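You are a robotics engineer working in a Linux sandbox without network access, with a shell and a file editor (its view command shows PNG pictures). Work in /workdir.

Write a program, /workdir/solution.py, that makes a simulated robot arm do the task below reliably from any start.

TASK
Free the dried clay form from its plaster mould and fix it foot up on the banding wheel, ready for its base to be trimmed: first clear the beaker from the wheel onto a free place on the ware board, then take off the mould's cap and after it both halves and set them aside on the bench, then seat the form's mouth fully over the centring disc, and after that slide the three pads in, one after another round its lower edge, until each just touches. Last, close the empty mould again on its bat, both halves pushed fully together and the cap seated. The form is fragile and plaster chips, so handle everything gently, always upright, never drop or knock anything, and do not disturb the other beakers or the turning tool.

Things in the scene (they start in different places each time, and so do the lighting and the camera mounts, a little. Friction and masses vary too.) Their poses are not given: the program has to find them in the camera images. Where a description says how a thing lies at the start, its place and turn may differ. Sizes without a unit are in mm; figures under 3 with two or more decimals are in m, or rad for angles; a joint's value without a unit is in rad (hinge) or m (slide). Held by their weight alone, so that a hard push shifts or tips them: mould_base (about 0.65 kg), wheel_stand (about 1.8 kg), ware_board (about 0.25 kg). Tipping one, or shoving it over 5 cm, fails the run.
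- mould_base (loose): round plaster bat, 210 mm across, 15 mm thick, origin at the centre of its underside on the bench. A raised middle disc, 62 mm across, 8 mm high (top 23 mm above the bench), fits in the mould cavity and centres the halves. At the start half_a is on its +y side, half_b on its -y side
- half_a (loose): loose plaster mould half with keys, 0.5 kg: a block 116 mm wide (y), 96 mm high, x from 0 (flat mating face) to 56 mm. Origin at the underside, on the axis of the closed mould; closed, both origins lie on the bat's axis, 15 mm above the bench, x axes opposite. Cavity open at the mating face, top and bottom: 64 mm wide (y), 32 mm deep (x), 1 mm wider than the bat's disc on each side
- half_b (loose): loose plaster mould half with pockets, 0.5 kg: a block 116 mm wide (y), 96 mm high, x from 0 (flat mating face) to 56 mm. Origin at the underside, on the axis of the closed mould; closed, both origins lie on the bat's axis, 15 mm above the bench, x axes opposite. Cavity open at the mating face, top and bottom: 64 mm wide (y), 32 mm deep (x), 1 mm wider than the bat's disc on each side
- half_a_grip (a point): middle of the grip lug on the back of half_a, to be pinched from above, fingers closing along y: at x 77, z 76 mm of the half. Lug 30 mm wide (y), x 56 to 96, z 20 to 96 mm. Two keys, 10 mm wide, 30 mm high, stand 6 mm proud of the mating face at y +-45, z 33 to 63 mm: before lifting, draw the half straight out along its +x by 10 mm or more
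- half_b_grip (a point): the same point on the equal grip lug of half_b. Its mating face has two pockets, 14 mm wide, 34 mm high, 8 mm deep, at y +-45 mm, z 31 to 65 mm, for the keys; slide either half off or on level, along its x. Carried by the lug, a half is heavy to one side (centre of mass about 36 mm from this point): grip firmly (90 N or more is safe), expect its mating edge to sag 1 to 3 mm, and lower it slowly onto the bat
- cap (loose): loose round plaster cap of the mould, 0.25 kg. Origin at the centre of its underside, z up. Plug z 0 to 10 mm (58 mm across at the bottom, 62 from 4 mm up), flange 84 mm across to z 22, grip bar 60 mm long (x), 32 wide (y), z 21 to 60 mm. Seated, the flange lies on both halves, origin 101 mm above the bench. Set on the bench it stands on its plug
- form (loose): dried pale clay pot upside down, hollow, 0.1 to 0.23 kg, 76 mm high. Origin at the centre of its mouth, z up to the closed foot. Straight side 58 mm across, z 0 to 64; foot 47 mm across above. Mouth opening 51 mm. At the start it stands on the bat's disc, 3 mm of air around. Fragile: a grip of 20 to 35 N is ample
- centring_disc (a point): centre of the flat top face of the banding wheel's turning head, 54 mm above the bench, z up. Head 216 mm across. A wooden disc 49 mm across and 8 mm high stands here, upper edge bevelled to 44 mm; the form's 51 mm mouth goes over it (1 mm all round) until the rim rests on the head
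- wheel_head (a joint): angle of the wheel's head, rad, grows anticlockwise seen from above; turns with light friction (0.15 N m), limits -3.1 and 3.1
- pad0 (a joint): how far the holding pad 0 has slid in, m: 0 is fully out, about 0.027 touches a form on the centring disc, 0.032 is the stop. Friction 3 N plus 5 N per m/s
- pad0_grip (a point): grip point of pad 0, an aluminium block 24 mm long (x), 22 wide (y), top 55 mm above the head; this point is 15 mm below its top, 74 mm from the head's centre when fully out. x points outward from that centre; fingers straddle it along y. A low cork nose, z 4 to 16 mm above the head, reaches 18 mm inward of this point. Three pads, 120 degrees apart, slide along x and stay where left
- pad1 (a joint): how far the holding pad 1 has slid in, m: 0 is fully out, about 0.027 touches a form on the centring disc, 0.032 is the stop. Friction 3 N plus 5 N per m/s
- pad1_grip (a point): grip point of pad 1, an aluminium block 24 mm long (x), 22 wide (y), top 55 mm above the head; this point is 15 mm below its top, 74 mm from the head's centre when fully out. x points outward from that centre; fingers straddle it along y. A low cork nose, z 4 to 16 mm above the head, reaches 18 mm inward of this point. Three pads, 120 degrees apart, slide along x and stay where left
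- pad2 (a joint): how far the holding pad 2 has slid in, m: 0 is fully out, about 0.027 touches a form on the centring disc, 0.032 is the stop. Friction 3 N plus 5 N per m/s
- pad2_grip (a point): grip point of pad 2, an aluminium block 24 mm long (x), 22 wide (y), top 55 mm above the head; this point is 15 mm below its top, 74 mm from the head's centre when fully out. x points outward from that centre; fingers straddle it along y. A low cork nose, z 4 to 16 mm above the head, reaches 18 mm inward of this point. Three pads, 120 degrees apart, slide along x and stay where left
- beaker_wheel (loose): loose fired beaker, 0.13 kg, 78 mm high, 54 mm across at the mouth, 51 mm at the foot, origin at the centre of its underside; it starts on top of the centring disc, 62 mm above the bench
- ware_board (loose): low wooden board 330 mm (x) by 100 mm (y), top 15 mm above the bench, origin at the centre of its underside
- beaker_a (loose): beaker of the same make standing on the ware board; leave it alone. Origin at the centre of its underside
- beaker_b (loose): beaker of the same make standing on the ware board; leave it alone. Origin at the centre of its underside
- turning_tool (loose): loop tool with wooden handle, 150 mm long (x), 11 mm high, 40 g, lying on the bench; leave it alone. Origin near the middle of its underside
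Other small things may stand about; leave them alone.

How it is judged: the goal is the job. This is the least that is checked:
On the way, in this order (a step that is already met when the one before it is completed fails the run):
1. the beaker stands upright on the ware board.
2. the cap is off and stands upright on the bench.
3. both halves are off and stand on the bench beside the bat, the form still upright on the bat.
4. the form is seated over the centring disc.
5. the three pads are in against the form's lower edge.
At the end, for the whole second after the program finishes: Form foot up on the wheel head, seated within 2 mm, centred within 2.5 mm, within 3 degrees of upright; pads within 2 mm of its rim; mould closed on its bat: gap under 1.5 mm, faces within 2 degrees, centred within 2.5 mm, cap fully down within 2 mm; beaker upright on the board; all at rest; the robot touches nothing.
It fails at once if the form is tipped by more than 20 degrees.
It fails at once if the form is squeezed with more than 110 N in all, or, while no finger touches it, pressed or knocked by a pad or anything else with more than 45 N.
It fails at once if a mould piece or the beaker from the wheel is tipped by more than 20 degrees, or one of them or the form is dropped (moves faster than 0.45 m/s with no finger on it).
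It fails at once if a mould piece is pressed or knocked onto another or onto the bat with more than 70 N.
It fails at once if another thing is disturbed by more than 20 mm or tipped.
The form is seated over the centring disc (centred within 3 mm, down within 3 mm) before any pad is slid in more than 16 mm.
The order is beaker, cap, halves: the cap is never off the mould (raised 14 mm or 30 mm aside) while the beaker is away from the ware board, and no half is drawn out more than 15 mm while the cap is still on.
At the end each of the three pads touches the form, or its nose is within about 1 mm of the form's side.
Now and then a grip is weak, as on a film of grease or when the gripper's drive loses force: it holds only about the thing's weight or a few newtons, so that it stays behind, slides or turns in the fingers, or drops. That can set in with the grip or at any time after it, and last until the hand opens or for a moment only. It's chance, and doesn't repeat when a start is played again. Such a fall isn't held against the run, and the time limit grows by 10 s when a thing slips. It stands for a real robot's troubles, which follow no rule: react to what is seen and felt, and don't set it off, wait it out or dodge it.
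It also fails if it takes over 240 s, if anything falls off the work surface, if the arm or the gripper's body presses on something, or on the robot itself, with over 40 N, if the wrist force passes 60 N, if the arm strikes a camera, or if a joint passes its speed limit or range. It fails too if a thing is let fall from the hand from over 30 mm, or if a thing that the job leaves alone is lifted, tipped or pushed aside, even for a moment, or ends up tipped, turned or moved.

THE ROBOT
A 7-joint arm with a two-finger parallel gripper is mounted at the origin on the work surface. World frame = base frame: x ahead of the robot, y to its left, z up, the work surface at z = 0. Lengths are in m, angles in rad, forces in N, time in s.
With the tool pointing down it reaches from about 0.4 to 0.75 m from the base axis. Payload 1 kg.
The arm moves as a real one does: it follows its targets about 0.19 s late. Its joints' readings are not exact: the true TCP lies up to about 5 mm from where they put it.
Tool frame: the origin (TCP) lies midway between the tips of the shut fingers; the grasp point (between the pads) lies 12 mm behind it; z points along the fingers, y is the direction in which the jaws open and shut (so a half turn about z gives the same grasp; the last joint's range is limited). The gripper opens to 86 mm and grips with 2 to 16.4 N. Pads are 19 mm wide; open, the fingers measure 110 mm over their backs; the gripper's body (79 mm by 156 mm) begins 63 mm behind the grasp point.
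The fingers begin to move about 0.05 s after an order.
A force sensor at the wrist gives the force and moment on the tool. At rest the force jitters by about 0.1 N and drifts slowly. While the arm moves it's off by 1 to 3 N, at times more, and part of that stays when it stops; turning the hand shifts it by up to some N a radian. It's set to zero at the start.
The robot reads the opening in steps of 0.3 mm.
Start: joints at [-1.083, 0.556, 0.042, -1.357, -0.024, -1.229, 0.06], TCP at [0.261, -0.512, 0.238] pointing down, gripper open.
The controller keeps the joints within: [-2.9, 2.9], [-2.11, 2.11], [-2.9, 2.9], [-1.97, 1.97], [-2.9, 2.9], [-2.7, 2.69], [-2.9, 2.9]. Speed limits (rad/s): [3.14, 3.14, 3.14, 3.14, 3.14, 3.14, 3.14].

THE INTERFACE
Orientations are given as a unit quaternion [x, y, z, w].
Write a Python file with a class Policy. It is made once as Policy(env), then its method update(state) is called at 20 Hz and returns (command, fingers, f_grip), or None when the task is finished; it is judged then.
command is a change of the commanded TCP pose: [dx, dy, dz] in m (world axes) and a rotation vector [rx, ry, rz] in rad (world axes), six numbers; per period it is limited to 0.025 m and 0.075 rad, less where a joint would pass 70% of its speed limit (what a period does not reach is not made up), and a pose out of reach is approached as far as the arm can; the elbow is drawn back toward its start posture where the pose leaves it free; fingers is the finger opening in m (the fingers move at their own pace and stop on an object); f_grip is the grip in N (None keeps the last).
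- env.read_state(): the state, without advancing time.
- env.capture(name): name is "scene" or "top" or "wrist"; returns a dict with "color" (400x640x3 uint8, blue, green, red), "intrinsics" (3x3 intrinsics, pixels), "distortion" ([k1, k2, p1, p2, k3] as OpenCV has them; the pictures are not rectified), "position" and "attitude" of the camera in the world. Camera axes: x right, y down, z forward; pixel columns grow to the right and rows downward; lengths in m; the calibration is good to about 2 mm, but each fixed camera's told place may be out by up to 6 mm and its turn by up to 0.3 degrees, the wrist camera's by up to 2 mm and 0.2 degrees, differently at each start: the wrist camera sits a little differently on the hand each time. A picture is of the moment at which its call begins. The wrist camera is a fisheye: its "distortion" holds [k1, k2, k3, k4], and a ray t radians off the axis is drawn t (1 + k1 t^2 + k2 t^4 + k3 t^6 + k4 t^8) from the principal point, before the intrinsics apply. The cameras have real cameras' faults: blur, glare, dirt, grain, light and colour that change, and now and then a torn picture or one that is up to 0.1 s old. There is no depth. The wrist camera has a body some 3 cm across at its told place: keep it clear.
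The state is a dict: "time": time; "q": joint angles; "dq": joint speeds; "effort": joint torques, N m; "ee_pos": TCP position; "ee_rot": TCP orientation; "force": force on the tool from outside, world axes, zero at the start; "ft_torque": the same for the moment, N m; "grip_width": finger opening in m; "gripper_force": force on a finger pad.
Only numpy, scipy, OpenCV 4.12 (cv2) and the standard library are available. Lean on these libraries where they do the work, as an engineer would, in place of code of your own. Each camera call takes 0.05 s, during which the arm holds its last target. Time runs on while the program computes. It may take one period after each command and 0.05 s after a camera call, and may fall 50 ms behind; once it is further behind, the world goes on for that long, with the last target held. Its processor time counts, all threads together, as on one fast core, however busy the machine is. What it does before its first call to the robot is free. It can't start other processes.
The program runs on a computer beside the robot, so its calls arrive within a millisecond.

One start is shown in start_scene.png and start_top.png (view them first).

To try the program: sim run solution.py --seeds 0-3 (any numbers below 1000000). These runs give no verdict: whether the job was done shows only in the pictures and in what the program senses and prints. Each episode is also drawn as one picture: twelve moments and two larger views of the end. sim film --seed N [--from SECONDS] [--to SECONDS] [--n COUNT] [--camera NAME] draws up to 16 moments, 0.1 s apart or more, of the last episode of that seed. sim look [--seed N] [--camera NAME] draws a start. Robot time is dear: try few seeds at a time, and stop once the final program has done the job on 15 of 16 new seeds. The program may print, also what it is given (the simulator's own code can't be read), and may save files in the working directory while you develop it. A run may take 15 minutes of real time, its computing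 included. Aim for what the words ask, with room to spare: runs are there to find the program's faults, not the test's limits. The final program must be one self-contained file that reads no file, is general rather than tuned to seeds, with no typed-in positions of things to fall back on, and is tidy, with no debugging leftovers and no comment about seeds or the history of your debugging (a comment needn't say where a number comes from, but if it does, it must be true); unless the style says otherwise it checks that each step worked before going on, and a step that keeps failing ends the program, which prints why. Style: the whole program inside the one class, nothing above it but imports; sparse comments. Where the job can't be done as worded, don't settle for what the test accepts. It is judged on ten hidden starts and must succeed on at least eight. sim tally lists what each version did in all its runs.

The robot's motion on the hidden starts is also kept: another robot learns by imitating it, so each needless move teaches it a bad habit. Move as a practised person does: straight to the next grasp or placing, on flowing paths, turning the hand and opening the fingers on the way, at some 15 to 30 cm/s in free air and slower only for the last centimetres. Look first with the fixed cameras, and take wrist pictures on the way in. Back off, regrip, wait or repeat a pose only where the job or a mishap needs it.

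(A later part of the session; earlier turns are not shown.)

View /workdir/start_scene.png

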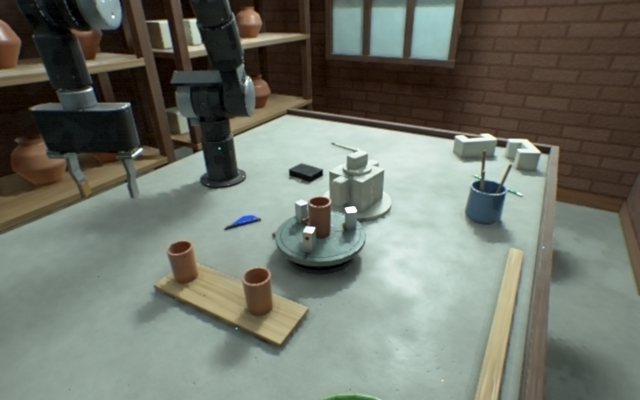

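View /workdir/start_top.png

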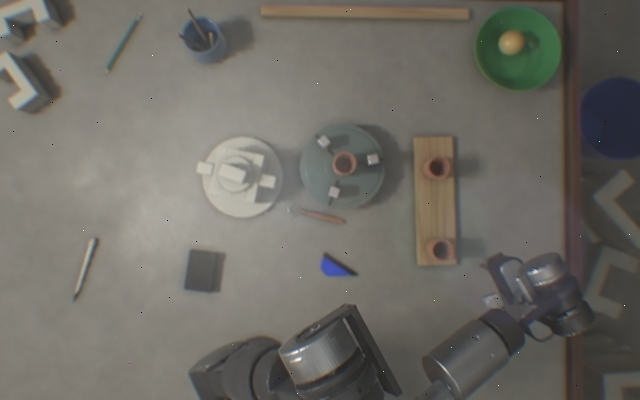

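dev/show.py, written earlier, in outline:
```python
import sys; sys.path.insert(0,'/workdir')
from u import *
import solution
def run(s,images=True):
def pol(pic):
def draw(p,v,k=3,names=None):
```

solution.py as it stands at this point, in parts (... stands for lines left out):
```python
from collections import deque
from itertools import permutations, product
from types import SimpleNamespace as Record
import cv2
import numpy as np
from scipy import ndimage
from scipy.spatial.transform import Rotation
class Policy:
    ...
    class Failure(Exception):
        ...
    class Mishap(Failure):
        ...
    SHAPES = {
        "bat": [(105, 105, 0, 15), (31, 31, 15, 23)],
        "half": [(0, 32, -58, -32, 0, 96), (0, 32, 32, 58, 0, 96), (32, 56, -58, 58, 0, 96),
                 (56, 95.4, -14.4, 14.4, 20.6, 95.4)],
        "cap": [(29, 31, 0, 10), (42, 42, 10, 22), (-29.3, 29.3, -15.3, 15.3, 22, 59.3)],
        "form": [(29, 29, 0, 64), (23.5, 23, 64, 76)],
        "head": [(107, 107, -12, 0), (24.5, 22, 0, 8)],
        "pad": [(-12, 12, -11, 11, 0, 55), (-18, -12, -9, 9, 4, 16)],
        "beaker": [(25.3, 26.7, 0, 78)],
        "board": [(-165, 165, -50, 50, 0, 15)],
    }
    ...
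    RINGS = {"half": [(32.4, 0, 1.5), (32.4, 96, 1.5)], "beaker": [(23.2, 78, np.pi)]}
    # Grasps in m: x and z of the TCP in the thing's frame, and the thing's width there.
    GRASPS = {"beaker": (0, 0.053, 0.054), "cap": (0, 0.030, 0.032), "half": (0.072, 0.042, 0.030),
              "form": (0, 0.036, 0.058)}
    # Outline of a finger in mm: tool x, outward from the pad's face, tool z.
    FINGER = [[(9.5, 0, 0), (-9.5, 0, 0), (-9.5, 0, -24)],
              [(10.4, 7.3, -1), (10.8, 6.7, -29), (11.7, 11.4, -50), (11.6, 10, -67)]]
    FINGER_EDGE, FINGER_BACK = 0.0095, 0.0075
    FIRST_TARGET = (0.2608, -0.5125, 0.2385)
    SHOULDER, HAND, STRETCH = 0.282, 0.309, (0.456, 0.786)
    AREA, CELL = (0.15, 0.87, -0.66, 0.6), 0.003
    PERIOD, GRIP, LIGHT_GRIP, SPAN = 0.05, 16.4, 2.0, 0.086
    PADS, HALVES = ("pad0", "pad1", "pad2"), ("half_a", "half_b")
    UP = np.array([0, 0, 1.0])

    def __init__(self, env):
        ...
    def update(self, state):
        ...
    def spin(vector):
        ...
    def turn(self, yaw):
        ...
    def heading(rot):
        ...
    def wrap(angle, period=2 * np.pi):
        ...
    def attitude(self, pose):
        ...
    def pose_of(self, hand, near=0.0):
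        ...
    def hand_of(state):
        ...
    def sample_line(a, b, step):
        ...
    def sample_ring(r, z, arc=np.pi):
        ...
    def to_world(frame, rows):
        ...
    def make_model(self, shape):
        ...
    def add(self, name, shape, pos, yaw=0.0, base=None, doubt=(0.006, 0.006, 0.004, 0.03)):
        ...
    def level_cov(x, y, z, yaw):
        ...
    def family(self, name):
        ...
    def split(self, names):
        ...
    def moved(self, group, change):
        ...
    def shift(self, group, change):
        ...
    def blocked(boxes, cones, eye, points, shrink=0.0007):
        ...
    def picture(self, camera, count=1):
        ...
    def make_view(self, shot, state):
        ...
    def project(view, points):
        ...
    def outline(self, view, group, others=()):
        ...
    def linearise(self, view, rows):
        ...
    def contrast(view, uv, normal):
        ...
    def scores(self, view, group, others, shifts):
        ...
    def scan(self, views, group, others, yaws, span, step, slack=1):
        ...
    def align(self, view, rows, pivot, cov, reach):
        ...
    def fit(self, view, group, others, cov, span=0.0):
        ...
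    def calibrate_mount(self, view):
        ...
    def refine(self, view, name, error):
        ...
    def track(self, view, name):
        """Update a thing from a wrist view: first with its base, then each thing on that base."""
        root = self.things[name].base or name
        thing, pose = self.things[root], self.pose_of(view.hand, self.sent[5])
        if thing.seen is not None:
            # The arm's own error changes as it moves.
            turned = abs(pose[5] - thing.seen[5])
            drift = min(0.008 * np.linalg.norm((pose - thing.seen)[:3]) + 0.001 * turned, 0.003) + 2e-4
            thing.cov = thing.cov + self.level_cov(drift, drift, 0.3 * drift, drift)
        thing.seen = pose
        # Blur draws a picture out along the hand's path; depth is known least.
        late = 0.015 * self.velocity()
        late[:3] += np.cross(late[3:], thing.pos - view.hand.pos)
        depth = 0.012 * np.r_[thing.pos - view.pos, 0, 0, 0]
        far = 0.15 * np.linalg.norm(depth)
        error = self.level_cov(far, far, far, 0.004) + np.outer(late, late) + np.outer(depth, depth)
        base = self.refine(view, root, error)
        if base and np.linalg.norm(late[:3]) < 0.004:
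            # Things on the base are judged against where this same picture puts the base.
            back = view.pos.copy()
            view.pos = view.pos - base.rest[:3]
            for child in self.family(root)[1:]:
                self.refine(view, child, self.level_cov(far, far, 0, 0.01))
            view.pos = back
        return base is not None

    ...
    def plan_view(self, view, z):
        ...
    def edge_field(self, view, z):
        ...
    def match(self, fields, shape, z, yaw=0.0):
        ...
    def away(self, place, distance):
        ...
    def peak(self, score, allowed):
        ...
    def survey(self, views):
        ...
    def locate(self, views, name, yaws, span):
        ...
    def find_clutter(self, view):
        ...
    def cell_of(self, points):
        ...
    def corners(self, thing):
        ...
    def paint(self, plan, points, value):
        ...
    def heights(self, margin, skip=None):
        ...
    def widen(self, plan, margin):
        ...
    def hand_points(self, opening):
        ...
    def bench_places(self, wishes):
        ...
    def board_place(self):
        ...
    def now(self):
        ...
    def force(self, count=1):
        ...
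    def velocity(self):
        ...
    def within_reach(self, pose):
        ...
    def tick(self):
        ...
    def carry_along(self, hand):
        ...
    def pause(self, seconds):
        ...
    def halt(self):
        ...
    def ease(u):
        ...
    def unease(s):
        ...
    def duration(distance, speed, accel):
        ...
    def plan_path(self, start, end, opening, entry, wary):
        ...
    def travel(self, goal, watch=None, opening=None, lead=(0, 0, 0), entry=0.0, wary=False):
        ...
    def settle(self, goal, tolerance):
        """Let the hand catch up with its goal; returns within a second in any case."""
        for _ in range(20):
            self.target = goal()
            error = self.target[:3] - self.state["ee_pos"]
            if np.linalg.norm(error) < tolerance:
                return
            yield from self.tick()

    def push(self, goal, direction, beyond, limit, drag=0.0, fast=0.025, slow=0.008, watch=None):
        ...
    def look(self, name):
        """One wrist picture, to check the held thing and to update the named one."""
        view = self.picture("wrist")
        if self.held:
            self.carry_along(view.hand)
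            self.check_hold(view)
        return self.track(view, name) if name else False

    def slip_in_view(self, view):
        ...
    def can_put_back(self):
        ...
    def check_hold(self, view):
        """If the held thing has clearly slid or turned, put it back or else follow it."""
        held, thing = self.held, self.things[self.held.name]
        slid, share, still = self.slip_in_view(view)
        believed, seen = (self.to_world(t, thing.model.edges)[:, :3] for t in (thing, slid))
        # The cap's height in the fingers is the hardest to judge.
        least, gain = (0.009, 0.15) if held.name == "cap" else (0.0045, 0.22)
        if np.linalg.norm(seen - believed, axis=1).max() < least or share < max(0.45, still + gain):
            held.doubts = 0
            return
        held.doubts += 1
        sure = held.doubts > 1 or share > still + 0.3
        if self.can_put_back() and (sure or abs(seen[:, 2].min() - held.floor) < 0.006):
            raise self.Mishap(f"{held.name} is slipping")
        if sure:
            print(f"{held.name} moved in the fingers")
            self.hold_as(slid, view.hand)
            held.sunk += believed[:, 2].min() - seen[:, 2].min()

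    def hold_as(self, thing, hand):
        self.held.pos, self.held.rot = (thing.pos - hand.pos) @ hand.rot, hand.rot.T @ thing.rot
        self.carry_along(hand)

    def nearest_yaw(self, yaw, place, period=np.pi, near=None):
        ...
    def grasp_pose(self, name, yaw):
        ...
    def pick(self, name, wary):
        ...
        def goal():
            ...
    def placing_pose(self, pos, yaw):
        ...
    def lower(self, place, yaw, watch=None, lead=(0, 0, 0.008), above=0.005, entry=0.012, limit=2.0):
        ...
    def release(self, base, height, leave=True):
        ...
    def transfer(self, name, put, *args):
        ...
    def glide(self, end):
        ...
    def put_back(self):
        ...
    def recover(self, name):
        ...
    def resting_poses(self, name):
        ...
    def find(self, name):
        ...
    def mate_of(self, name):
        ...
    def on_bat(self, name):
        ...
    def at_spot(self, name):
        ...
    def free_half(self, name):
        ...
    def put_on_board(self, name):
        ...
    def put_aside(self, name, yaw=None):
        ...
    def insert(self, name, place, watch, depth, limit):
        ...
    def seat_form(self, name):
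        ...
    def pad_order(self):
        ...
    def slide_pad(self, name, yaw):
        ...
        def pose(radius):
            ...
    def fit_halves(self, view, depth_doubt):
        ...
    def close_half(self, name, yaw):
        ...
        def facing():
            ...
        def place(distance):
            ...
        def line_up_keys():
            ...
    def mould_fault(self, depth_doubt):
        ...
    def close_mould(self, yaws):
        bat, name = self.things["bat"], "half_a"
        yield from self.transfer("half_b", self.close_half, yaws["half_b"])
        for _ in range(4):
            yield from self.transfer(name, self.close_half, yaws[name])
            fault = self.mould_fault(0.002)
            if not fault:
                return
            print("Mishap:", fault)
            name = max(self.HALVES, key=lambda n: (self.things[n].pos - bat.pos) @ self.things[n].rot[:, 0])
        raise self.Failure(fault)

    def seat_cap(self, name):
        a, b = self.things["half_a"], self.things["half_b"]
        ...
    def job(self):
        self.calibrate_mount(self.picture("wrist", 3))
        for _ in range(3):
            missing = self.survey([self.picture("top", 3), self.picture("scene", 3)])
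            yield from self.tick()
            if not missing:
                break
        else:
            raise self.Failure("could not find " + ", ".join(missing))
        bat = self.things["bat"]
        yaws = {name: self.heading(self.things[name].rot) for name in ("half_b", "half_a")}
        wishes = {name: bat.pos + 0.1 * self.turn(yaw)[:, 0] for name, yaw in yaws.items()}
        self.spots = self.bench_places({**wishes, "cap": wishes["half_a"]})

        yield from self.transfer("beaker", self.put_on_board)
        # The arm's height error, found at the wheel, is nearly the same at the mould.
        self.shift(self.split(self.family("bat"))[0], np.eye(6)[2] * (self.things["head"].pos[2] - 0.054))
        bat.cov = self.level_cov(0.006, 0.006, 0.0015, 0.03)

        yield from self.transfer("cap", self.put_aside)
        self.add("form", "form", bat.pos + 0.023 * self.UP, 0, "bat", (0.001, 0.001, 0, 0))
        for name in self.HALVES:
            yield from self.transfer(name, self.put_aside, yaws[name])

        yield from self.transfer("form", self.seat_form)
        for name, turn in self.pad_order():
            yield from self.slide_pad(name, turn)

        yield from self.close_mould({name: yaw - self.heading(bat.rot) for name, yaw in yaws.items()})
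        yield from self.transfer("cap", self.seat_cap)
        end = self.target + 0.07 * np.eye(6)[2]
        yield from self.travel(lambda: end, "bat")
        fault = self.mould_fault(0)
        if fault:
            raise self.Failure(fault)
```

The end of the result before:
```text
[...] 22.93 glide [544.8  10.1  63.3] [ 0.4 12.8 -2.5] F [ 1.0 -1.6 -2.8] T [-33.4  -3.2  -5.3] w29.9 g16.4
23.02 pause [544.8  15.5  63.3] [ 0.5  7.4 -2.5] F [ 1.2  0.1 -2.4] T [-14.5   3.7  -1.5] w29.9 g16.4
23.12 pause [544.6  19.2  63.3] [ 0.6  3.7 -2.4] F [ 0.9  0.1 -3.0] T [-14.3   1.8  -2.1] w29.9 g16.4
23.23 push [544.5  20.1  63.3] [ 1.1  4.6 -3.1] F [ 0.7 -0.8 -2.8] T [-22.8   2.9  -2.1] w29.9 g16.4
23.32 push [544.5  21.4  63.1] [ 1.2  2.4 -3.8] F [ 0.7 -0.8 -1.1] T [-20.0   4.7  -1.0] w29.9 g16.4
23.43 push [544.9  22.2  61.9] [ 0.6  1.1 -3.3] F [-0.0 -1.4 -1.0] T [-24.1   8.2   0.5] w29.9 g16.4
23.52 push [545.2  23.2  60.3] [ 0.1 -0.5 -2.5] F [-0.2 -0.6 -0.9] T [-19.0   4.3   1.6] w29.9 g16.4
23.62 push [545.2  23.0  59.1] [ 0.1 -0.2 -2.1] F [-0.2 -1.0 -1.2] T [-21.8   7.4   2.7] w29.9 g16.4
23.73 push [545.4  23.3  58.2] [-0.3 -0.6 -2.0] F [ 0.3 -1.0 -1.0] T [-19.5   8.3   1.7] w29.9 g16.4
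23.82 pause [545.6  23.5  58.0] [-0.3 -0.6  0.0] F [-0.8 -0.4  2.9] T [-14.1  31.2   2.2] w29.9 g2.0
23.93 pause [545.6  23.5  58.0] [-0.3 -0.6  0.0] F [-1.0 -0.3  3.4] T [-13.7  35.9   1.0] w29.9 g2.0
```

```bash
cd /workdir/dev; export OPENBLAS_NUM_THREADS=1; cat > t9.py <<'E'
from show import *
ims=[]
for s in map(int,sys.argv[1:]):
    log,pics,ev=run(s)
    segs=[];cur=None
    for l in log:
        if l['where']=='slide_pad/push':
            if cur is None: cur=[];segs.append(cur)
            cur.append(l)
        else:
            if cur is not None: cur.append(l)
            cur=None
    for g in segs:
        d=(g[-1]['ee_pos']-g[3]['ee_pos'])*[1,1,0]; d/=np.linalg.norm(d); f0=np.median([l['force'] for l in g[:4]],0)
        print(s,' '.join('%.1f/%.1f'%((l['ee_pos']-g[-1]['ee_pos'])@d*1e3,(f0-l['force'])@d) for l in g[-15::2]))
    t=segs[-1][-1]['time']
    cs=[c for c in pics if t<c['st']['time'] and len(c['shot']['distortion'])==4]
    best=min(cs,key=lambda c:np.linalg.norm(c['shot']['position']-c['things']['head'][1]-[0,0,.2]))
    p,v=pol(best); u=p.project(v,(p.things['head'].pos+.02*p.UP)[None])[0].astype(int); k=7
    im=cv2.copyMakeBorder(v.color,80,80,80,80,0); ims.append(cv2.resize(im[u[1]+20:u[1]+140,u[0]+20:u[0]+140],None,fx=k,fy=k,interpolation=cv2.INTER_CUBIC))
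sheet(ims,2)
E
python3 t9.py 11 16 17 18
```

View /workdir/pics/a.png

```text
11 -9.2/2.6 -5.2/3.1 -3.7/3.2 -2.4/3.2 -1.6/3.5 -0.6/3.8 -0.2/4.8 0.0/5.7
11 -7.8/2.8 -4.7/2.8 -3.0/3.0 -1.9/2.9 -0.9/2.8 -0.5/3.5 -0.2/4.5 0.0/5.7
11 -11.8/3.6 -7.6/3.9 -5.0/3.3 -3.5/3.6 -2.1/3.6 -0.8/3.6 -0.1/4.4 0.0/5.8
16 -9.0/3.5 -5.7/3.2 -4.1/2.9 -2.6/3.0 -1.6/3.9 -0.8/4.0 -0.1/4.3 0.0/5.2
16 -18.2/3.8 -10.7/2.7 -6.4/3.6 -3.6/3.5 -2.1/3.5 -0.7/3.6 -0.2/4.3 0.0/5.9
16 -17.8/3.8 -10.1/2.9 -5.2/2.9 -3.7/3.4 -2.5/3.3 -0.7/3.1 -0.2/4.0 0.0/5.4
17 -7.0/2.9 -4.6/3.1 -3.3/3.1 -2.2/3.1 -1.3/3.0 -0.9/3.7 -0.2/4.0 0.0/5.1
17 -5.3/2.9 -3.6/2.6 -2.5/2.7 -1.6/2.6 -1.0/3.1 -0.6/3.7 -0.1/4.5 0.0/5.3
17 -18.7/4.0 -11.1/2.7 -5.8/2.8 -3.4/2.9 -1.9/3.2 -0.3/3.1 -0.1/4.2 0.0/5.7
18 -8.3/2.5 -5.1/2.4 -3.4/2.8 -2.2/2.8 -1.3/3.0 -0.5/3.3 -0.3/4.2 0.0/4.9
18 -7.9/2.6 -4.9/2.7 -3.3/3.1 -2.3/3.1 -1.4/3.1 -0.4/2.9 -0.3/4.0 0.0/4.9
18 -20.3/2.9 -12.8/2.9 -7.7/3.0 -4.1/3.0 -2.1/2.6 -0.7/3.2 -0.1/3.8 0.0/5.3
```

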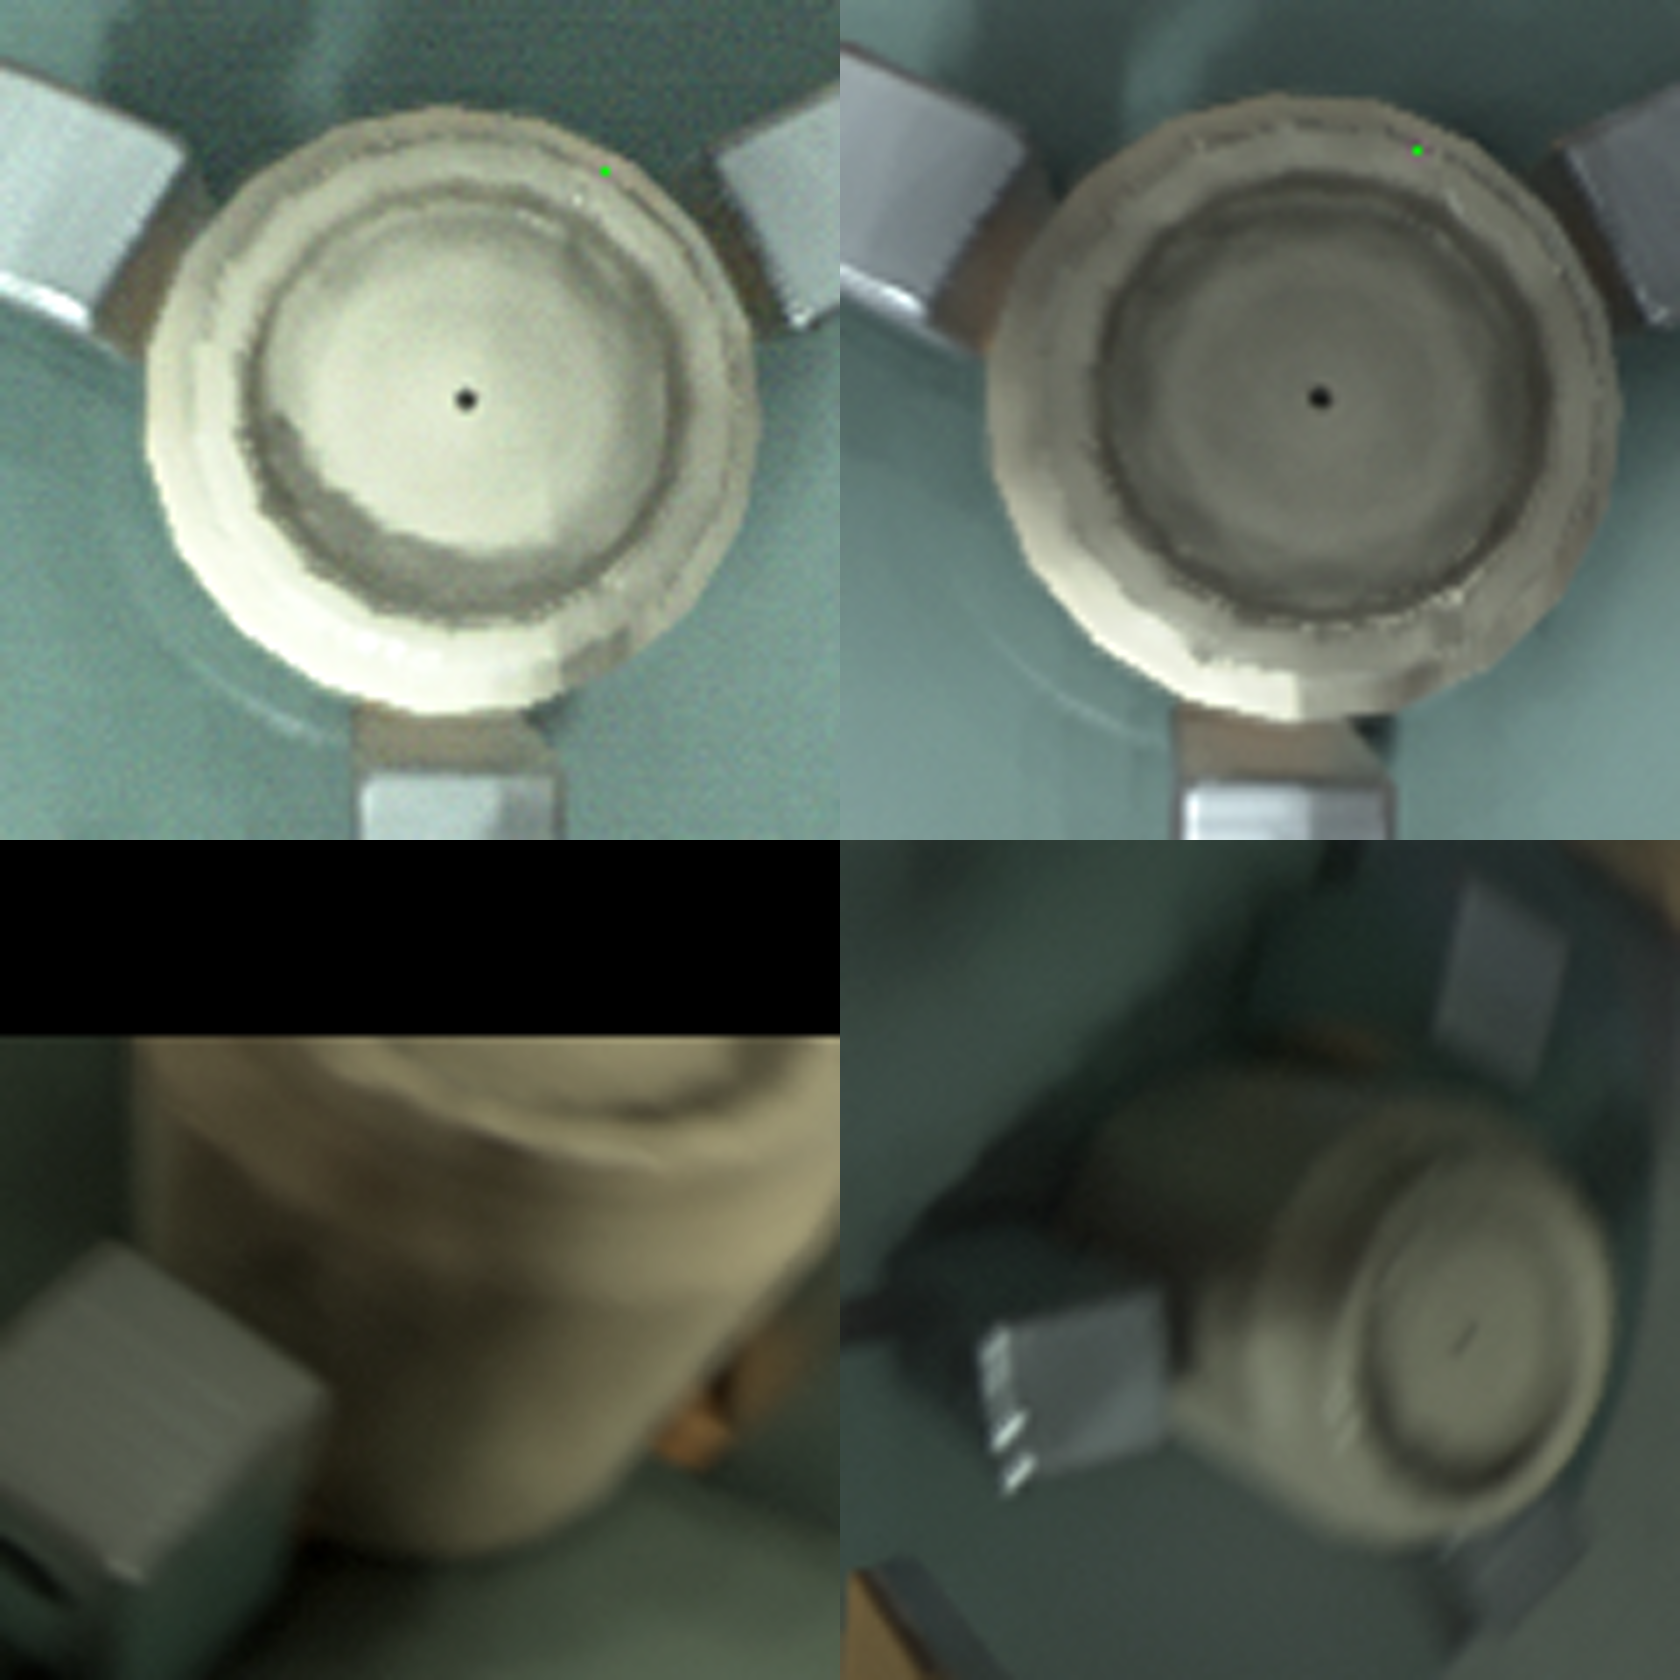

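```bash
cd /workdir && python3 - <<'E'
s=open('solution.py').read()
def rep(a,b,n=1):
    global s
    assert s.count(a)==n,(a,s.count(a)); s=s.replace(a,b)
rep('''        """Let the hand catch up with its goal; returns within a second in any case."""
        for _ in range(20):
            self.target = goal()
            error = self.target[:3] - self.state["ee_pos"]
            if np.linalg.norm(error) < tolerance:
''','''        """Let the hand catch up with its goal, asking less of it the longer it takes."""
        for count in range(20):
            self.target = goal()
            if np.linalg.norm(self.target[:3] - self.state["ee_pos"]) < tolerance * (1 + 0.08 * count):
''')
rep('''        return self.track(view, name) if name else False
''','''        if name:
            self.track(view, name)
''')
rep('''            view.pos = back
        return base is not None
''','''            view.pos = back
''')
rep('''            self.hold_as(slid, view.hand)
            held.sunk += believed[:, 2].min() - seen[:, 2].min()

    def hold_as(self, thing, hand):
        self.held.pos, self.held.rot = (thing.pos - hand.pos) @ hand.rot, hand.rot.T @ thing.rot
        self.carry_along(hand)
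''','''            held.pos, held.rot = (slid.pos - view.hand.pos) @ view.hand.rot, view.hand.rot.T @ slid.rot
            held.sunk += believed[:, 2].min() - seen[:, 2].min()
            self.carry_along(view.hand)
''')
rep('''        if fault:
            raise self.Failure(fault)
''','''        if fault:
            raise self.Failure(fault)
        print("Done.")
''')
rep('''    FIRST_TARGET = (0.2608, -0.5125, 0.2385)
    SHOULDER, HAND, STRETCH''','''    # Where the TCP is commanded to be at the start; commands are changes from there.
    FIRST_TARGET = (0.2608, -0.5125, 0.2385)
    # Shoulder height, wrist to TCP, and the least and greatest distance from shoulder to wrist.
    SHOULDER, HAND, STRETCH''')
open('solution.py','w').write(s)
E
grep -n "hold_as\|\.track(" solution.py; awk 'length>110' solution.py; sed -n 868,930p solution.py; sim run solution.py --seeds 100-103
```

```text
775:            self.track(view, name)

    def placing_pose(self, pos, yaw):
        """The hand pose that has the held thing upright at a place."""
        rot = self.turn(yaw) @ self.held.rot.T
        return self.pose_of(Record(pos=pos - rot @ self.held.pos, rot=rot), self.target[5])

    def lower(self, place, yaw, watch=None, lead=(0, 0, 0.008), above=0.005, entry=0.012, limit=2.0):
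        """Carry the held thing over a place and feel it down; returns how high it stopped."""
        yield from self.travel(lambda: self.placing_pose(place() + above * self.UP, yaw()), watch,
                               lead=lead, entry=entry)
        self.held.carried = True
        short, felt = yield from self.push(lambda: self.placing_pose(place(), yaw()), -self.UP,
                                           0.007 + abs(self.held.sunk), limit, slow=0.012,
                                           watch=lambda: self.look(watch))
        self.held.resting = True
        if not felt:
            raise self.Mishap(f"{self.held.name} was not felt to touch down")
        return short

    def release(self, base, height, leave=True):
        """Open the fingers round a thing that stands at a known height on its base or the bench."""
        thing = self.things[self.held.name]
        self.opening, self.held = min(self.held.width + (0.022 if leave else 0.003), self.SPAN), None
        thing.base, thing.rot, thing.seen = base, self.turn(self.heading(thing.rot)), self.target.copy()
        thing.cov = self.level_cov(0.001, 0.001, 0 if base else 0.001, 0.01)
        thing.pos[2] = self.things[base or "bat"].pos[2] + height
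        self.preload_until = self.now() + 0.175 * leave
        yield from self.pause(0.2)

    def transfer(self, name, put, *args):
        for attempt in range(6):
            try:
                if attempt:
                    yield from self.recover(name)
                if not self.held:
                    if put == self.put_aside and self.at_spot(name):
                        return
                    yield from self.pick(name, wary=attempt > 0)
                yield from put(name, *args)
                return
            except self.Mishap as mishap:
                print("Mishap:", mishap)
        raise self.Failure(f"{name} could not be put in its place")

    def glide(self, end):
        start = self.target.copy()
        count = round(self.duration(np.linalg.norm((end - start)[:3]), 0.12, 0.5) / self.PERIOD)
        for k in range(count):
            self.target = start + self.ease((k + 1) / count) * (end - start)
            yield from self.tick()

    def put_back(self):
        """Stand a slipping thing where it came from; a half on the bat or at its place on the bench."""
        held, thing, bat = self.held, self.things[self.held.name], self.things["bat"]
        held.resting, goal, above = True, held.origin, np.inf
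        if held.name in self.HALVES:
            place, above = np.r_[self.spots[held.name][:2], bat.pos[2]], 0.018
            if self.on_bat(held.name):
                place, above = np.r_[thing.pos[:2], bat.pos[2] + 0.015], 0.004
            goal = self.placing_pose(place, self.heading(thing.rot))
        yield from self.glide(np.r_[goal[:2], min(self.target[2], goal[2] + above), goal[3:]])
        yield from self.pause(0.25)
        yield from self.push(lambda: goal, -self.UP, 0, 2.0)
seed 100: ran (65.4 s, 0.8 s of it while the program computed)
  peaks (forces smoothed over 0.04 s; joint_speed as a share of its limit): {'wrist_N': 7.44, 'joint_speed': 0.41}
  printed:
    Done.
seed 101: ran (65.35 s, 1.05 s of it while the program computed)
  peaks (forces smoothed over 0.04 s; joint_speed as a share of its limit): {'wrist_N': 6.92, 'joint_speed': 0.37}
  printed:
    Done.
seed 102: ran (74.02 s, 2.07 s of it while the program computed)
  peaks (forces smoothed over 0.04 s; joint_speed as a share of its limit): {'wrist_N': 9.23, 'joint_speed': 0.36}
  printed:
    Mishap: half_b is slipping
    Done.
seed 103: ran (70.67 s, 0.67 s of it while the program computed)
  peaks (forces smoothed over 0.04 s; joint_speed as a share of its limit): {'wrist_N': 7.29, 'joint_speed': 0.41}
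  printed:
    Mishap: half_b is slipping
    Done.
seed 100 drawn, picture: /workdir/pics/film_43_100.png
seed 101 drawn, picture: /workdir/pics/film_43_101.png
seed 102 drawn, picture: /workdir/pics/film_43_102.png
seed 103 drawn, picture: /workdir/pics/film_43_103.png
4 run
```

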